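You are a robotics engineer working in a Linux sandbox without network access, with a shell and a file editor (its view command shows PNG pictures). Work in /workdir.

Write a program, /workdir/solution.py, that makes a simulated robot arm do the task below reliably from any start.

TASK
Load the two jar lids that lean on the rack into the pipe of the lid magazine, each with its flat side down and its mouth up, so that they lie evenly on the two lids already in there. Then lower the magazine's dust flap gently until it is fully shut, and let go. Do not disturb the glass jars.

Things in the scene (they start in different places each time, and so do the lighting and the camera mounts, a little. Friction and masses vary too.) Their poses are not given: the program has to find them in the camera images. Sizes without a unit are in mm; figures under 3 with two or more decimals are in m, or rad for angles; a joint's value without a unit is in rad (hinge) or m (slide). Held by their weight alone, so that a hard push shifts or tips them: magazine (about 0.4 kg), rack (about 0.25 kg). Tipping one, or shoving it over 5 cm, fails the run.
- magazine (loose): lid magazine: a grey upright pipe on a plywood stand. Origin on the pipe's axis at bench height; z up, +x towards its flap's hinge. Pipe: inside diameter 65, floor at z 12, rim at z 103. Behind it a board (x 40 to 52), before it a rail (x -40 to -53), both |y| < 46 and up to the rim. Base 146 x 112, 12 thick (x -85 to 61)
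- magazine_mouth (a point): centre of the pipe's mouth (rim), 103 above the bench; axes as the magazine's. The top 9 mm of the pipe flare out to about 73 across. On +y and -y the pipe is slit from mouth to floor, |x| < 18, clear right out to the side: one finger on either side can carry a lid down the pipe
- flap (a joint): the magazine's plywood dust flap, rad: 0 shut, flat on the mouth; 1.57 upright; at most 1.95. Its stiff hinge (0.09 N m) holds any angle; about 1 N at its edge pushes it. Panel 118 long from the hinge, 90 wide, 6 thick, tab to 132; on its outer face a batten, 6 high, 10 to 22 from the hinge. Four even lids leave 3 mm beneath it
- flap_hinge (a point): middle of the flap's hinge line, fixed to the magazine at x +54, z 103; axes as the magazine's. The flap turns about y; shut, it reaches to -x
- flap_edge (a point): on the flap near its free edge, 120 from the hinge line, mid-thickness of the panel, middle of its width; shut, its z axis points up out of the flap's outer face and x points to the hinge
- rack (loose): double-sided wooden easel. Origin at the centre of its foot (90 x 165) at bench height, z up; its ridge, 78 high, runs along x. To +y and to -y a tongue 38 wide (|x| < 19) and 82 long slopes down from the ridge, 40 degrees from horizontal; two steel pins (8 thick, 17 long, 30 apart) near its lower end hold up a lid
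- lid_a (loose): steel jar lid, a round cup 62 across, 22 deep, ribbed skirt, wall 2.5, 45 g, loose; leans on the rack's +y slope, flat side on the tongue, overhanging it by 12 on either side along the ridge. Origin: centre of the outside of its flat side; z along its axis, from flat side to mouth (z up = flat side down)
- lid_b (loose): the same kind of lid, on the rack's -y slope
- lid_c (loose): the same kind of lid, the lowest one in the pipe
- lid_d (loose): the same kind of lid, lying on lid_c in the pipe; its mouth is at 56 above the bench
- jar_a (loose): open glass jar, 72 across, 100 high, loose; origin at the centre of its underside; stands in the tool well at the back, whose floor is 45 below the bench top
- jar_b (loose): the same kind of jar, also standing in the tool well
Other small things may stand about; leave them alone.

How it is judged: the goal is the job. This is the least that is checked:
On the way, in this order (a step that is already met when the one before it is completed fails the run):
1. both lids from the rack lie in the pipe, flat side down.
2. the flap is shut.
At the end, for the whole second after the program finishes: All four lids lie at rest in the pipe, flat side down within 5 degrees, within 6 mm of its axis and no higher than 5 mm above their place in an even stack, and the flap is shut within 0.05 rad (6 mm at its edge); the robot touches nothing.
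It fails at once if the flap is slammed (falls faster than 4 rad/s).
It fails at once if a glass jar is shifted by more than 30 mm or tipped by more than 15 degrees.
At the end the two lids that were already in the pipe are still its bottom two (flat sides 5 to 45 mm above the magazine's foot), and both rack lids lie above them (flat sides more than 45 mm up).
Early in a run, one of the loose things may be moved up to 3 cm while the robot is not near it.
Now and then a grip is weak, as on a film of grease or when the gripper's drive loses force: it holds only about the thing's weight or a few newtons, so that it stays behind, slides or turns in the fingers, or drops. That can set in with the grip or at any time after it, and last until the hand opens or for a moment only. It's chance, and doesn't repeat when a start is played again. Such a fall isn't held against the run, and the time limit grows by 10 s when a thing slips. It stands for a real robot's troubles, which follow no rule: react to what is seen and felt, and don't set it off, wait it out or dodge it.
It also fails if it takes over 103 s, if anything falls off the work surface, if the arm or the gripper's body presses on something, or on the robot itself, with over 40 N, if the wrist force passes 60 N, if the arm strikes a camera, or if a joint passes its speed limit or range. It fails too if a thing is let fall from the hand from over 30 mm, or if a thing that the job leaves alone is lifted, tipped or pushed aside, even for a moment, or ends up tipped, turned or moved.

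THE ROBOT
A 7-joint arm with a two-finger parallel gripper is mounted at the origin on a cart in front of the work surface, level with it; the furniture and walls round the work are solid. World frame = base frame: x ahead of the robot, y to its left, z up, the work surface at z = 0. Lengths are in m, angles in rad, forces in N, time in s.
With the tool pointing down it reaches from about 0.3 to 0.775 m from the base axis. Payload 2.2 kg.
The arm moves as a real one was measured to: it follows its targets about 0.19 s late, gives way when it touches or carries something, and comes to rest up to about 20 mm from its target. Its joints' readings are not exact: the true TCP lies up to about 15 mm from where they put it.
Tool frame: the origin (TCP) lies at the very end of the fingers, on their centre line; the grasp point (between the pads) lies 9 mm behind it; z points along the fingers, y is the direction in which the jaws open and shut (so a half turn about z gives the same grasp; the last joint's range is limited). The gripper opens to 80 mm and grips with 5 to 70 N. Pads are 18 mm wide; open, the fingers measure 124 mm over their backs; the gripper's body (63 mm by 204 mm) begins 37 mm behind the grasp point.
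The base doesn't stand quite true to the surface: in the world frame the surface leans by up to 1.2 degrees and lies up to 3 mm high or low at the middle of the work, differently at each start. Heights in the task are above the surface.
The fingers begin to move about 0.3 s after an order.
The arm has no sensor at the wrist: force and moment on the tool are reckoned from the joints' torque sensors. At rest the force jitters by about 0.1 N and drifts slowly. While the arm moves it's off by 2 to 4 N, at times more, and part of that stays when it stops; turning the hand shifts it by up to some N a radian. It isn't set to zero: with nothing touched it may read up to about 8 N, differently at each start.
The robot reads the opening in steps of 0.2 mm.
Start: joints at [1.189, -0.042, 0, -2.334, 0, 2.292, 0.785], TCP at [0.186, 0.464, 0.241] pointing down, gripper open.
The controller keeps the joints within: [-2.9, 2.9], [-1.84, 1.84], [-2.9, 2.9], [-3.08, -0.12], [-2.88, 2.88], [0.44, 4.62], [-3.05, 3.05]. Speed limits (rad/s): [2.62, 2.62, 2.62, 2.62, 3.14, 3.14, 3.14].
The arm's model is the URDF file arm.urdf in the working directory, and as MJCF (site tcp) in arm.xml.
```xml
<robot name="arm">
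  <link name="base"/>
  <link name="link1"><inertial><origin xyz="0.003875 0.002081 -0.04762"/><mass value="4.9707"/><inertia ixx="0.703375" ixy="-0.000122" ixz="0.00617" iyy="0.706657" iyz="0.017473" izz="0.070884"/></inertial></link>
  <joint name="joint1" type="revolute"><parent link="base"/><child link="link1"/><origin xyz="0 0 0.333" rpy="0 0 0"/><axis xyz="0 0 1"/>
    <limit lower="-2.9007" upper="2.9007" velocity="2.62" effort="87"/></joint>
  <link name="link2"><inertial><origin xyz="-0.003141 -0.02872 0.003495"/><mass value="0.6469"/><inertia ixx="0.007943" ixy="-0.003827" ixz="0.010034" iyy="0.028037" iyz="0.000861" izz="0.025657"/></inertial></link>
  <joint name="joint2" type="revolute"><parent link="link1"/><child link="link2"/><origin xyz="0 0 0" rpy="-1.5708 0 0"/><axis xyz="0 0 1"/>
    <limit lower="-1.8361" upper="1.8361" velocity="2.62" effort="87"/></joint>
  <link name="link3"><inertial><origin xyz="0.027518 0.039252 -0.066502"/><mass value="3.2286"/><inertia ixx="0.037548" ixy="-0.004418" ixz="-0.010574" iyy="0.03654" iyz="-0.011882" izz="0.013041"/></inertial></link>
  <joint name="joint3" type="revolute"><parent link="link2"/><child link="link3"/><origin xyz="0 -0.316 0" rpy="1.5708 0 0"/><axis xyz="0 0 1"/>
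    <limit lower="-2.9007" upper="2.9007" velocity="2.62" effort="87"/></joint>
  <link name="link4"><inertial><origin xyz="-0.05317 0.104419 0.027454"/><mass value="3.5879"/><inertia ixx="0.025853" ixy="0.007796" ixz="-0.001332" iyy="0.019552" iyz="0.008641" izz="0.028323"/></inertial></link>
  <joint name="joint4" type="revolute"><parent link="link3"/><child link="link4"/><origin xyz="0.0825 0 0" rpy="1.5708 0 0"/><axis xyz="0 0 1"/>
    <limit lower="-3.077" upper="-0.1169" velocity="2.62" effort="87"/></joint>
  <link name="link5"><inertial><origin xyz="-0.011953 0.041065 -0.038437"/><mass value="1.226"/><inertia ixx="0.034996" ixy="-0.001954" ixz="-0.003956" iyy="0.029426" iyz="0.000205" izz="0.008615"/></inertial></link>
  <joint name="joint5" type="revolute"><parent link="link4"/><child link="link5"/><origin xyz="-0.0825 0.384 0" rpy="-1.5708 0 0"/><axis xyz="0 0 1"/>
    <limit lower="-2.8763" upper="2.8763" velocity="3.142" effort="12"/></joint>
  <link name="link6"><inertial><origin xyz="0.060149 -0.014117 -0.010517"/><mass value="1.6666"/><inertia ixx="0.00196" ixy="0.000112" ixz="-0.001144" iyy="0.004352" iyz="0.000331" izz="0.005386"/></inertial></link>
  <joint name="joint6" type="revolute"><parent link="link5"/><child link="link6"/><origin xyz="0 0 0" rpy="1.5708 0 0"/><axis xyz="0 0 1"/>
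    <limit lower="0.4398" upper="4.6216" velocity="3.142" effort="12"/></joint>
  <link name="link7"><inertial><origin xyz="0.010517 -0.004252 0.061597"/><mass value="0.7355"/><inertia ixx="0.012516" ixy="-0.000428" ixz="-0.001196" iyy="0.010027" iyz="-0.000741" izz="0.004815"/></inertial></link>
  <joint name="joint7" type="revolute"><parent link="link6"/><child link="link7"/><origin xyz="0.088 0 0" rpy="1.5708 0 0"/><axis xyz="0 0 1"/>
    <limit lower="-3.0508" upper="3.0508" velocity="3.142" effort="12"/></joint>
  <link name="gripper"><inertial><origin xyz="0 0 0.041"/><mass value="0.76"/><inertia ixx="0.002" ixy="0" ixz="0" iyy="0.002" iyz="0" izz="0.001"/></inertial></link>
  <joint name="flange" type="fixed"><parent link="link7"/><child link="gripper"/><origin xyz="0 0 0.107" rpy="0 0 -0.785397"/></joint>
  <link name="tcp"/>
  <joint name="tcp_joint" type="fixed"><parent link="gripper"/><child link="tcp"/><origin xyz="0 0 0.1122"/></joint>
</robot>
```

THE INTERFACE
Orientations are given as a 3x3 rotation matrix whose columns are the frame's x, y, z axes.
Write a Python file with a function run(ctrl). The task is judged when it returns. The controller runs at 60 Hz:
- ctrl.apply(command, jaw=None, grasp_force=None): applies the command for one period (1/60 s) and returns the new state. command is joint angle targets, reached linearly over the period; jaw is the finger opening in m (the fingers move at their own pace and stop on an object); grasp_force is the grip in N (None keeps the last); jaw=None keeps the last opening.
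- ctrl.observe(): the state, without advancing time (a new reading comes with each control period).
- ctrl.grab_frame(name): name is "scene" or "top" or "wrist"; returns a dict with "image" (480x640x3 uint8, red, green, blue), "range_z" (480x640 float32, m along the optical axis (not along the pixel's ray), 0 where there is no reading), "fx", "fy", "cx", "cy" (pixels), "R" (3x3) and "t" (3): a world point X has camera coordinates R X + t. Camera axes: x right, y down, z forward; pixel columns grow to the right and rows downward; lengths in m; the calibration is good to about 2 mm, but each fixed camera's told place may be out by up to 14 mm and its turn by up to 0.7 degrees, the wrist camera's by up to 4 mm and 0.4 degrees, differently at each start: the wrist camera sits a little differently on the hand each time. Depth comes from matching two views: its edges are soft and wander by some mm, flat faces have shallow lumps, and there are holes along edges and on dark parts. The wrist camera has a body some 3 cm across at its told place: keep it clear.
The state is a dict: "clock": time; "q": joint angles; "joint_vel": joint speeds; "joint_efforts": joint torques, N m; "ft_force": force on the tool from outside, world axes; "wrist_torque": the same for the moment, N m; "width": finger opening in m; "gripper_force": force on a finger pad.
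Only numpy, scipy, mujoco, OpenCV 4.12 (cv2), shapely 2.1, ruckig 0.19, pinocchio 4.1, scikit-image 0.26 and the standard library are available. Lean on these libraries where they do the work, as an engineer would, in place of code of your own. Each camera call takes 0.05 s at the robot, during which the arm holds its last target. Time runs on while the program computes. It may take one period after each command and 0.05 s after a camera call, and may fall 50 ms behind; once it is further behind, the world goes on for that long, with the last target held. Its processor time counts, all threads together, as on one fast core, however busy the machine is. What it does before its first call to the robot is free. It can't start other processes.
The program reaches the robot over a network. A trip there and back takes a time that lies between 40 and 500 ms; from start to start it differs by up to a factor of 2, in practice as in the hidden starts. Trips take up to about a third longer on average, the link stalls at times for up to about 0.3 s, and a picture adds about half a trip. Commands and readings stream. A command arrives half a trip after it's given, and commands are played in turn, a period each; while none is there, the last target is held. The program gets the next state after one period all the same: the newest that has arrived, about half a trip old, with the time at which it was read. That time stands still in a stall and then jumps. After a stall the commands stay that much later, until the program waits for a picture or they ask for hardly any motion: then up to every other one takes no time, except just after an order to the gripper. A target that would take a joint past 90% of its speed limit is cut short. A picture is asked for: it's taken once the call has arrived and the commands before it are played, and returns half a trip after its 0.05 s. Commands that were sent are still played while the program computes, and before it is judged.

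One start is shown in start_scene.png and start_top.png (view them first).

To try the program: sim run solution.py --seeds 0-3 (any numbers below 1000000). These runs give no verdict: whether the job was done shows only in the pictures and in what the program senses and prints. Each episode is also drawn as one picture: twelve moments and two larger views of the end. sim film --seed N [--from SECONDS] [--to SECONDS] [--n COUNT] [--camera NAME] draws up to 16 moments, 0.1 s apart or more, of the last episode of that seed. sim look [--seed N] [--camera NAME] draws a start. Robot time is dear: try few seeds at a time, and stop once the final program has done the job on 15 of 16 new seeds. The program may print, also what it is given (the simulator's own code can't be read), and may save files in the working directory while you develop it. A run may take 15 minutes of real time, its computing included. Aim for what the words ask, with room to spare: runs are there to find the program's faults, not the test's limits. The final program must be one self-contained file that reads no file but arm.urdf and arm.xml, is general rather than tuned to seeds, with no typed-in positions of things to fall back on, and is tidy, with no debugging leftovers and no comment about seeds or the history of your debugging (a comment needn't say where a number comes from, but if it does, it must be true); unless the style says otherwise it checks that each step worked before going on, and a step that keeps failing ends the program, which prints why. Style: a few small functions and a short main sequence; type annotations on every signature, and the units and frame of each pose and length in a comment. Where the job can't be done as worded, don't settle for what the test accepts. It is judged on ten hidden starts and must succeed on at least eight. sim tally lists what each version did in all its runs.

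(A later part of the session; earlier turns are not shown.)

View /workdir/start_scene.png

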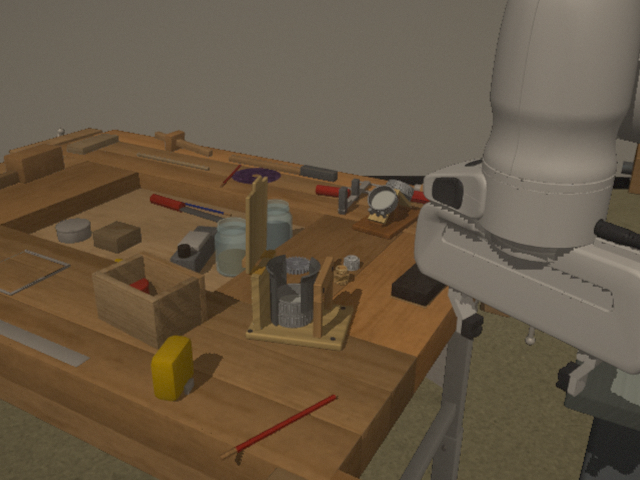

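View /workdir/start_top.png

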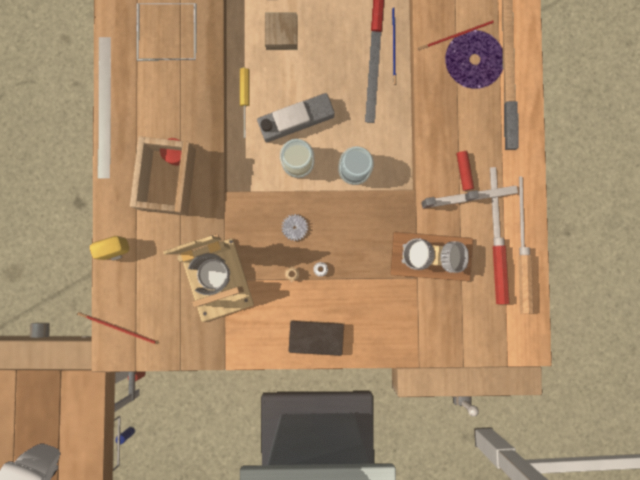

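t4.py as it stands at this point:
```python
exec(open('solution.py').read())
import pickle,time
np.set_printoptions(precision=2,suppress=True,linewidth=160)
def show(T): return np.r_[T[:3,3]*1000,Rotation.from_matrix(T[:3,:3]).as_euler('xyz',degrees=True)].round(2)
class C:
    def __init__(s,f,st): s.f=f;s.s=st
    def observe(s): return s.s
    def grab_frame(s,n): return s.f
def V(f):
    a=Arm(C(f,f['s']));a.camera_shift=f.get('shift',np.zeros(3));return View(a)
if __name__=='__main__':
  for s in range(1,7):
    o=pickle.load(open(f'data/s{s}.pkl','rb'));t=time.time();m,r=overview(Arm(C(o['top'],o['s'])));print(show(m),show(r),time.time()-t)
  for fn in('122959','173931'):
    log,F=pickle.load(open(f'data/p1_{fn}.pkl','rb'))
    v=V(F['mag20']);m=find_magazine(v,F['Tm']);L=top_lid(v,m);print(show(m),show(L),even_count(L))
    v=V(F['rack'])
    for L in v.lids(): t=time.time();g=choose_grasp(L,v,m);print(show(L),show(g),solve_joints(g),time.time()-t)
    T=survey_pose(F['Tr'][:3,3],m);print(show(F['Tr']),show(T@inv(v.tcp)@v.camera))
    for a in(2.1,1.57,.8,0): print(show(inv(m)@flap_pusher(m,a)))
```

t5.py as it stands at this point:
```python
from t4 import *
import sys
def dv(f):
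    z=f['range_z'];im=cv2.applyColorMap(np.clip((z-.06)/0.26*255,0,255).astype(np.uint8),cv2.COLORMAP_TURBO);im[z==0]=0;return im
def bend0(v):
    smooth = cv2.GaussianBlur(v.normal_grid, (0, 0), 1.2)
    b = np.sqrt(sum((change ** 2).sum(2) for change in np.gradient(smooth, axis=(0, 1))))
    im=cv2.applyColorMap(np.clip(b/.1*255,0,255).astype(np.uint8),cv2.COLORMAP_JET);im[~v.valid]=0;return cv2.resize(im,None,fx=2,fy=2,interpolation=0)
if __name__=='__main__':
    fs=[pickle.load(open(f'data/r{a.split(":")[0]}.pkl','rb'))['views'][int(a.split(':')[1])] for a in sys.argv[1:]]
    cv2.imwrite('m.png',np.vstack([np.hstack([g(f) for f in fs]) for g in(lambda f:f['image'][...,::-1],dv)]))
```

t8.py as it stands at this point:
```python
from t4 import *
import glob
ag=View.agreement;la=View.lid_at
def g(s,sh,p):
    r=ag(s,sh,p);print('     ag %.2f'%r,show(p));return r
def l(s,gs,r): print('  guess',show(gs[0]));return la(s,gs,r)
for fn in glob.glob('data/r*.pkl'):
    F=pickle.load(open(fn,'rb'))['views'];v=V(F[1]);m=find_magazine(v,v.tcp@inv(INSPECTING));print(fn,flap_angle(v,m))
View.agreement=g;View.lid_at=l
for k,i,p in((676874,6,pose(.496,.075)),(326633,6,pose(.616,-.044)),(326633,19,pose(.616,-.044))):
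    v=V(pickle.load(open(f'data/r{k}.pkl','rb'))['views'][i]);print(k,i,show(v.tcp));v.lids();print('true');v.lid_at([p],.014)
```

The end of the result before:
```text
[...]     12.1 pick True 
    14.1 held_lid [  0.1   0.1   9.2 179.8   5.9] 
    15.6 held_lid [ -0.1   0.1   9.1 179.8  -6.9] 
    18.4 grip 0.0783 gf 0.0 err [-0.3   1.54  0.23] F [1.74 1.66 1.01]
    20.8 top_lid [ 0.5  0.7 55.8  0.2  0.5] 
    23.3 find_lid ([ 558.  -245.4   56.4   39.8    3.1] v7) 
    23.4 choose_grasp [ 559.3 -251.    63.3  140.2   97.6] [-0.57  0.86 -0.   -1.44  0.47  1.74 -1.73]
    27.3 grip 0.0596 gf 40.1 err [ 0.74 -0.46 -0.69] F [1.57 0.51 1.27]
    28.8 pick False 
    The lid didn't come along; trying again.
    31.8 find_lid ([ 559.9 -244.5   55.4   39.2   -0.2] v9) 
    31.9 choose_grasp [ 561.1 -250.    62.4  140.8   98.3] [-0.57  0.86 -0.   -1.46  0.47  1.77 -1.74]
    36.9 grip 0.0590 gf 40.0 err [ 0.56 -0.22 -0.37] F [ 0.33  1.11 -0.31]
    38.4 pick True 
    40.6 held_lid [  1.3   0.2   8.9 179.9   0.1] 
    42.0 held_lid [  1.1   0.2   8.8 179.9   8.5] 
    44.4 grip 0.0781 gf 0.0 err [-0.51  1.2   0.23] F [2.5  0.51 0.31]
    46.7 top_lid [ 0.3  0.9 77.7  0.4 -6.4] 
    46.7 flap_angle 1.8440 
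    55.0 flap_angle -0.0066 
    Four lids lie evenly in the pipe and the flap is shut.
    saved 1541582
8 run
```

```bash
cd /workdir; cat > t9.py <<'E'
from t4 import *
import sys
B=np.array([[(0,0.051,-0.023),(0.011,0.011,0.023)],[(0,-0.051,-0.023),(0.011,0.011,0.023)],[(0,0,-0.08),(0.032,0.102,0.034)],[(0.072,0.017,-0.092),(0.02,0.02,0.02)],[(0,0,-0.2),(0.045,0.045,0.09)]])
for k in sys.argv[1:]:
    R=pickle.load(open(f'data/r{k}.pkl','rb'));v1,v2=V(R['views'][1]),V(R['views'][2]);m=find_magazine(v1,v1.tcp@inv(INSPECTING));a=flap_angle(v1,m)
    P=np.vstack([v.points[v.scenery][::5] for v in(v1,v2)]);P=P[P[:,2]>.02];P=P[np.linalg.norm(P[:,:2]-m[:2,3],axis=1)>.14]
    mg=np.vstack([carry(m@HINGE@pose(pitch=a),FLAP[::10]),carry(m,MAGAZINE.points[::10])]);out=[]
    L=R['log'];end=R['views'][-2]['s']['clock']
    for l in L[::4]:
        s=l[2]
        if s['clock']>end: break
        T=kinematics(s['q'])[0];b=B.copy();b[0,0,1]=s['width']/2+.011;b[1,0,1]=-b[0,0,1];r=[s['clock'],T[2,3]]
        for O in(P,mg):
            d=np.linalg.norm(np.maximum(abs(carry(inv(T),O)[:,None]-b[:,0])-b[:,1],0),axis=2);d=np.partition(d,2,axis=0)[2]
            r+=[min(d[:2]) if T[2,3]>.115 else 1,*d[2:]]
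        out.append(r)
    o=np.array(out);print(k,' '.join('%s %.0f@%.0f'%(n,o[:,i+2].min()*1000,o[o[:,i+2].argmin(),0]) for i,n in enumerate('fing body cam wrist | Mfing Mbody Mcam Mwrist'.replace('| ','').split())))
E
python3 t9.py 3650713 486485 510348 613977 1441039 1441010 2605651 1972917 1541582 326633
cat dev.py - > dev_drop.py <<'E'
_st=Arm.step;_d=dict(n=0,mode=None);_ov=overview
def overview(arm):
    m,r=_ov(arm);_d['m']=m;_d['r']=r;_d['mode']=MODES.get(round(np.degrees(heading(m))),'carry');print('mode',_d['mode']);return m,r
def _s(s,q,v,a,soft):
    if _d['mode'] and _d['n']==0 and s.jaw==0 and holds_lid(s):
        p=s.tcp[:3,3];dm=np.linalg.norm((p-_d['m'][:3,3])[:2])
        if dict(lift=p[2]>.075,carry=dm<.3,wait=dm<.075)[_d['mode']]: _d['n']=1;print('DROP at',s.state['clock'],p)
    j=s.jaw
    if 0<_d['n']<8: s.jaw=.07;_d['n']+=1
    _st(s,q,v,a,soft);s.jaw=j
Arm.step=_s
MODES={-6:'lift',-24:'carry',-18:'wait'}
E
sim run dev_drop.py --seeds 1-3 > out.txt;  grep -vE "camera_shift|drawn|printed" out.txt
```

```text
3650713 fing 43@11 body 22@26 cam 64@10 wrist 54@26 Mfing 13@33 Mbody 8@18 Mcam 35@18 Mwrist 29@18
486485 fing 44@30 body 33@29 cam 63@28 wrist 97@29 Mfing 13@35 Mbody 7@19 Mcam 35@19 Mwrist 6@37
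510348 fing 39@32 body 32@10 cam 63@10 wrist 83@30 Mfing 16@37 Mbody 6@20 Mcam 34@20 Mwrist 4@21
613977 fing 44@31 body 17@30 cam 42@10 wrist 97@30 Mfing 16@36 Mbody 7@19 Mcam 35@19 Mwrist 25@20
1441039 fing 42@15 body 22@34 cam 64@13 wrist 50@35 Mfing 15@41 Mbody 7@24 Mcam 35@24 Mwrist 26@23
1441010 fing 46@12 body 34@11 cam 64@11 wrist 95@10 Mfing 17@18 Mbody 8@20 Mcam 35@20 Mwrist 9@21
2605651 fing 39@30 body 33@29 cam 63@30 wrist 97@29 Mfing 16@18 Mbody 7@20 Mcam 35@20 Mwrist 29@21
1972917 fing 43@31 body 30@29 cam 46@11 wrist 94@29 Mfing 14@36 Mbody 8@20 Mcam 36@20 Mwrist 26@20
1541582 fing 44@28 body 29@36 cam 62@26 wrist 95@26 Mfing 16@16 Mbody 7@17 Mcam 35@17 Mwrist 28@19
326633 fing 40@31 body 24@70 cam 59@70 wrist 84@30 Mfing 13@48 Mbody 8@40 Mcam 35@39 Mwrist 3@45
seed 1: ran (55.25 s, 1.99 s of it while the program computed)
  peaks (forces smoothed over 0.04 s; joint_speed as a share of its limit): {'wrist_N': 4.68, 'joint_speed': 0.65}
    0.5 overview ([530.  270.   -4.5   1.2  -6. ] [ 510.  -202.    -7.6    1.2   18. ]) 
    mode lift
    3.0 find_magazine [550.  238.8   3.1   0.4  -6. ] v1 0.87
    3.1 top_lid [-1.  -0.7 34.   0.5 -0.1] 
    6.0 find_lid ([ 511.4 -200.1   55.7   40.2    3.9] v2) 
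    6.0 choose_grasp [ 510.  -194.5   62.6  139.8  113.9] [-0.27  0.44 -0.   -2.26 -1.51  2.55 -0.07]
    10.4 grip 0.0598 gf 40.0 err [ 0.37 -0.22 -0.38] F [-0.08  3.87  2.62]
    DROP at 10.9667 [ 0.51 -0.18  0.08]
    12.2 pick False 
    The lid didn't come along; trying again.
    14.2 find_lid ([ 477.1 -119.5    4.     0.8   -2.9] v4) 
    14.2 choose_grasp [ 477.1 -119.4   13.   179.2  110. ] [-0.25  0.47  0.   -2.38 -0.05  2.85 -1.34]
    18.2 grip 0.0608 gf 40.0 err [ 0.39 -0.04 -0.32] F [ 1.49  2.07 -0.09]
    19.5 pick True 
    21.6 find_magazine [550.  238.    2.5   0.6  -6.2] v6 0.91
    21.6 held_lid [  0.7   0.2   8.9 179.8  -1. ] 
    23.0 find_magazine [549.6 238.2   2.1   0.6  -5.9] v7 0.85
    23.1 held_lid [  0.6   0.2   8.9 180.    0.6] 
    26.0 grip 0.0785 gf 0.0 err [-0.02  0.62  0.39] F [ 0.91  6.   -0.52]
    28.4 find_magazine [550.3 238.8   2.9   0.4  -6.1] v8 0.87
    28.4 top_lid [ 0.8 -0.1 55.9  0.2  0.2] 
    31.2 find_lid ([ 528.5 -255.4   55.9   38.9    3. ] v9) 
    31.3 choose_grasp [ 530.4 -260.7   62.9  141.1  110. ] [-0.59  0.83  0.   -1.5   0.39  1.74 -1.9 ]
    35.6 grip 0.0592 gf 39.8 err [ 0.68 -0.57 -0.55] F [ 1.62 -1.39 -1.31]
    37.2 pick True 
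    39.8 find_magazine [549.9 237.6   2.5   0.6  -6.3] v11 0.92
    39.8 held_lid [  1.8   0.1   8.8 179.9   7.3] 
    41.3 find_magazine [548.7 237.5   2.    0.6  -6.4] v12 0.87
    41.3 held_lid [  1.7   0.2   8.9 179.9  15. ] 
    43.6 grip 0.0788 gf 0.0 err [0.29 0.12 0.53] F [-0.11  6.2  -1.46]
    45.9 find_magazine [550.4 238.3   2.9   0.4  -6.1] v13 0.86
    45.9 top_lid [ 0.8 -0.3 77.9  0.2  1.9] 
    45.9 flap_angle 1.6040 
    53.8 flap_angle -0.0025 
    Four lids lie evenly in the pipe and the flap is shut.
    saved 321857
seed 2: ran (49.19 s, 4.16 s of it while the program computed)
  peaks (forces smoothed over 0.04 s; joint_speed as a share of its limit): {'wrist_N': 3.7, 'joint_speed': 0.65}
    0.5 overview ([ 562.  -194.     6.3    1.1  -24. ] [526.  198.   12.3   1.1 -18. ]) 
    mode carry
    3.5 find_magazine [ 551.5 -201.2   -2.1    0.8  -26.8] v1 0.89
    3.6 top_lid [-0.9 -0.3 34.3  1.4  4.4] 
    6.2 find_lid ([513.9 157.1  56.1  40.7  -1.7] v2) 
    6.2 choose_grasp [512.2 151.4  62.9 139.3  67.8] [ 0.18  0.42  0.   -2.29  1.5   2.52 -1.6 ]
    10.1 grip 0.0596 gf 40.0 err [ 0.43 -0.   -0.05] F [-0.5  -1.87 -1.58]
    11.9 pick True 
    DROP at 12.675 [0.53 0.1  0.14]
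    14.3 find_magazine [ 550.9 -201.9   -2.3    0.6  -26.6] v4 0.89
    14.3 held_lid None 
    15.6 find_magazine [ 551.8 -201.2   -2.     0.8  -26.8] v5 0.90
    15.6 top_lid [-0.9  0.3 34.3  1.7  2.4] 
    The lid doesn't lie in its place; going after it.
    19.9 find_lid ([532.6 212.   56.5  40.1  -2.5] v7) 
    20.0 choose_grasp [ 534.2  217.6   63.4  139.9 -112.7] [ 0.54  0.76  0.   -1.62 -0.47  1.81 -2.77]
    24.3 grip 0.0594 gf 40.0 err [ 0.48  0.35 -0.82] F [-3.39  1.06 -0.29]
    26.0 pick True 
    28.7 find_magazine [ 550.9 -202.1   -2.3    0.6  -26.8] v9 0.92
    28.7 held_lid [  0.8   0.7   9.  179.9   4.1] 
    31.3 find_magazine [ 550.4 -202.6   -2.5    0.5  -26.5] v10 0.88
    31.3 held_lid [  1.    0.7   8.8 179.8 -12.2] 
    34.2 grip 0.0783 gf 0.0 err [-0.57 -0.55  0.83] F [-1.85  0.58 -1.6 ]
    36.8 find_magazine [ 551.7 -201.3   -2.     0.8  -26.8] v11 0.88
    36.8 top_lid [ 0.5 -0.8 56.1  0.7 -7.6] 
    Stopped: no lid with its mouth up is to be found on the rack or the bench.
    saved 140653
seed 3: stopped at 103.01 s: out of time (103.01 s, 3.45 s of it while the program computed)
  peaks (forces smoothed over 0.04 s; joint_speed as a share of its limit): {'wrist_N': 12.71, 'joint_speed': 0.66}
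    0.4 overview ([498.  182.   -2.3   1.  -18. ] [ 502.  -234.    -0.5    1.     6. ]) 
    mode wait
    2.8 find_magazine [506.1 182.4  -1.4   1.7 -20.7] v1 0.89
    2.9 top_lid [ 0.5  0.1 34.   0.8 -5.5] 
    5.5 find_lid ([ 494.8 -198.3   47.2   39.1    2.2] v2) 
    5.6 choose_grasp [ 494.7 -192.6   54.2  140.9   89.1] [-0.24  0.46 -0.   -2.25 -1.29  2.46  0.12]
    9.7 grip 0.0590 gf 40.0 err [ 0.44 -0.24 -0.39] F [-0.19  1.89 -1.22]
    11.5 pick True 
    DROP at 13.0417 [0.44 0.13 0.14]
    13.8 find_magazine [506.1 181.6  -1.9   1.7 -20.5] v4 0.91
    13.8 held_lid None 
    The lid has shifted in the fingers or won't go in; setting it down to grip it afresh.
    13.8 clear_spot [ 342.  -234.    -8.4    1.     0. ] 
    14.9 held_lid None 
    20.6 grip 0.0783 gf 0.0 err [ 0.95 -0.39 -0.02] F [0.8  0.82 0.52]
    21.4 set_down None 
    25.7 find_lid ([ 497.1 -256.1   47.8   37.9   -2.8] v7) 
    25.7 choose_grasp [ 497.3 -261.6   54.9  142.1   88.7] [-0.64  0.69  0.   -1.79  0.54  1.96 -1.76]
    29.3 grip 0.0592 gf 39.7 err [ 0.17 -0.26 -0.13] F [ 0.55 -1.03  0.95]
    30.6 pick True 
    33.1 find_magazine [506.1 181.5  -1.9   1.7 -20.5] v9 0.92
    33.1 held_lid [  1.1   0.3   9.  179.8  -1.7] 
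    34.4 find_magazine [505.6 180.8  -2.3   1.7 -20.9] v10 0.86
    34.4 held_lid [  1.    0.4   9.2 179.8  -1.8] 
    The lid has shifted in the fingers or won't go in; setting it down to grip it afresh.
    36.8 clear_spot [ 342.  -234.    -8.4    0.9    0. ] 
    37.8 held_lid [  1.2   0.6   9.2 179.8 -11.9] 
    42.9 grip 0.0783 gf 0.0 err [ 1.04 -0.38  0.01] F [-0.69 -0.44  0.6 ]
    43.8 set_down None 
    45.7 find_lid ([ 344.9 -232.3   -6.8    4.    -3. ] v12) 
    45.8 choose_grasp [ 344.2 -232.3    2.1  176.    30.1] [-0.5   0.41 -0.   -2.62  0.57  3.09 -0.8 ]
    50.4 grip 0.0601 gf 40.0 err [ 0.68 -0.54  0.06] F [ 1.93 -1.94  0.61]
    51.7 pick True 
    54.0 find_magazine [506.2 181.6  -1.9   1.7 -20.6] v14 0.91
    54.0 held_lid [ -0.5   0.5   9.2 179.9  -4.9] 
    55.4 find_magazine [505.4 181.2  -2.3   1.7 -20.8] v15 0.84
    55.4 held_lid [ -0.5   0.4   9.2 179.9  -0.5] 
    The lid has shifted in the fingers or won't go in; setting it down to grip it afresh.
    57.8 clear_spot [506.  -70.   -2.1   1.7   0. ] 
    58.8 held_lid [  0.3   0.3   9.1 177.3   6.5] 
    63.6 grip 0.0783 gf 0.0 err [ 0.72 -0.42 -0.13] F [-1.13  0.18  1.57]
    64.5 set_down None 
    66.3 find_lid ([507.8 -69.4  -2.5   0.5  -2.9] v17) 
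    66.4 choose_grasp [507.7 -69.4   6.5 179.5 160. ] [-0.14  0.52 -0.   -2.32  0.02  2.84 -2.16]
    70.1 grip 0.0598 gf 40.0 err [ 0.53 -0.03 -0.06] F [-0.19 -1.57  0.42]
    71.4 pick True 
    73.3 find_magazine [506.1 181.5  -1.9   1.7 -20.7] v19 0.92
    73.4 held_lid [  0.9   0.5   9.1 179.9  -6.3] 
    74.7 find_magazine [505.6 180.   -2.3   1.7 -20.9] v20 0.87
    74.7 held_lid [  0.9   0.5   9.2 179.9  -2.4] 
    The lid has shifted in the fingers or won't go in; setting it down to grip it afresh.
    77.1 clear_spot [622.  -74.    0.7   1.6   0. ] 
    78.1 held_lid [  1.1   0.4   9.2 179.4  -4.9] 
    83.2 grip 0.0781 gf 0.0 err [ 0.52 -0.25 -0.06] F [-1.12 -0.57  0.5 ]
    83.9 set_down None 
    86.2 find_lid ([623.3 -74.2   0.1   0.7   3.7] v22) 
    86.2 choose_grasp [623.2 -74.1   9.1 179.3 160. ] [-0.12  0.72  0.   -1.89 -0.    2.62 -2.12]
    90.3 grip 0.0596 gf 40.0 err [ 0.64 -0.09  0.31] F [-1.05 -0.04 -0.59]
    91.6 pick True 
    94.9 find_magazine [506.1 181.4  -1.9   1.7 -20.7] v24 0.92
    95.0 held_lid [  0.7  -0.2   9.6 180.   -3.6] 
    96.4 find_magazine [505.6 180.5  -2.3   1.7 -20.7] v25 0.86
    96.4 held_lid [  1.    0.5   9.4 180.   -0.2] 
    The lid has shifted in the fingers or won't go in; setting it down to grip it afresh.
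    98.9 clear_spot [498.  -22.   -2.8   1.4   0. ] 
    100.0 held_lid [  1.4   0.4   9.4 178.8  -5.4] 
3 run
```

```bash
cd /workdir; sim film --seed 2 --from 12.6 --to 14.1 --n 16 --camera top; sim film --seed 3 --from 13 --to 16 --n 16 --camera scene; python3 t5.py 140653:6 140653:13 140653:14; ls -t pics | head -5
```

View /workdir/m.png

```text
picture: /workdir/pics/part_1_2.png
picture: /workdir/pics/part_2_3.png
part_2_3.png
part_1_2.png
film_26_3.png
film_26_2.png
film_26_1.png
```

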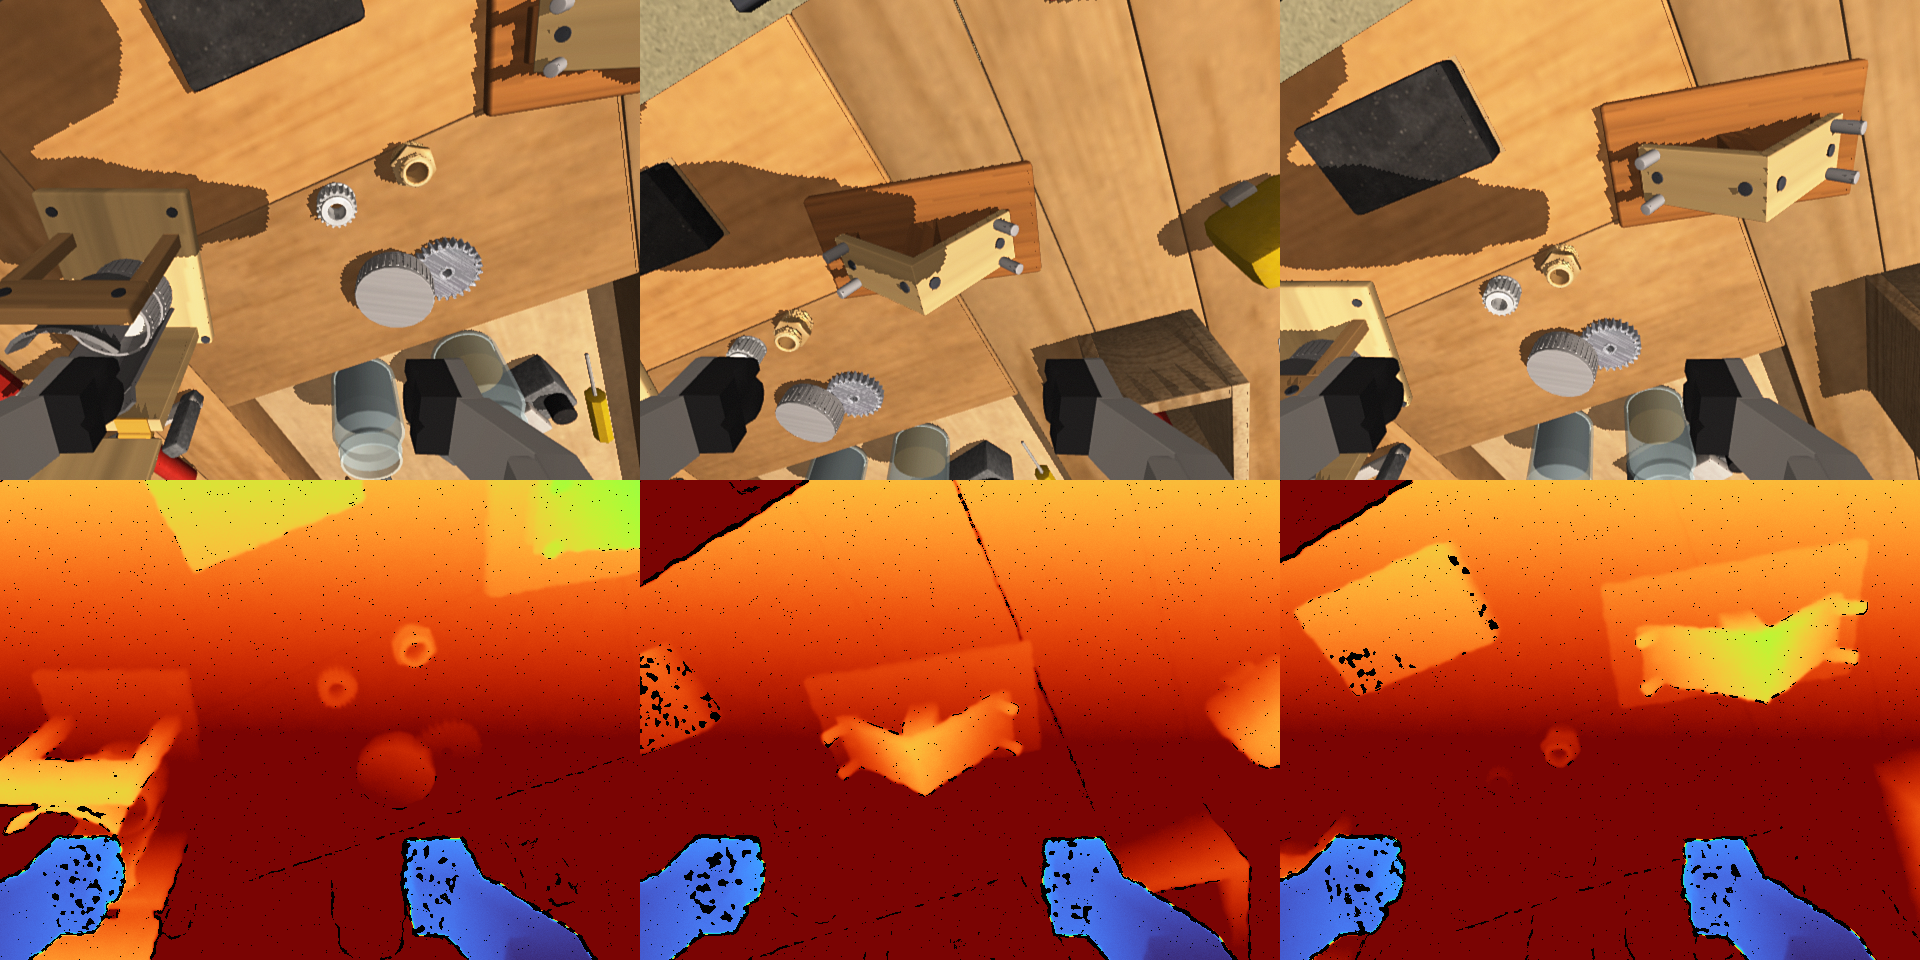

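View /workdir/pics/part_2_3.png

View /workdir/pics/film_26_3.png

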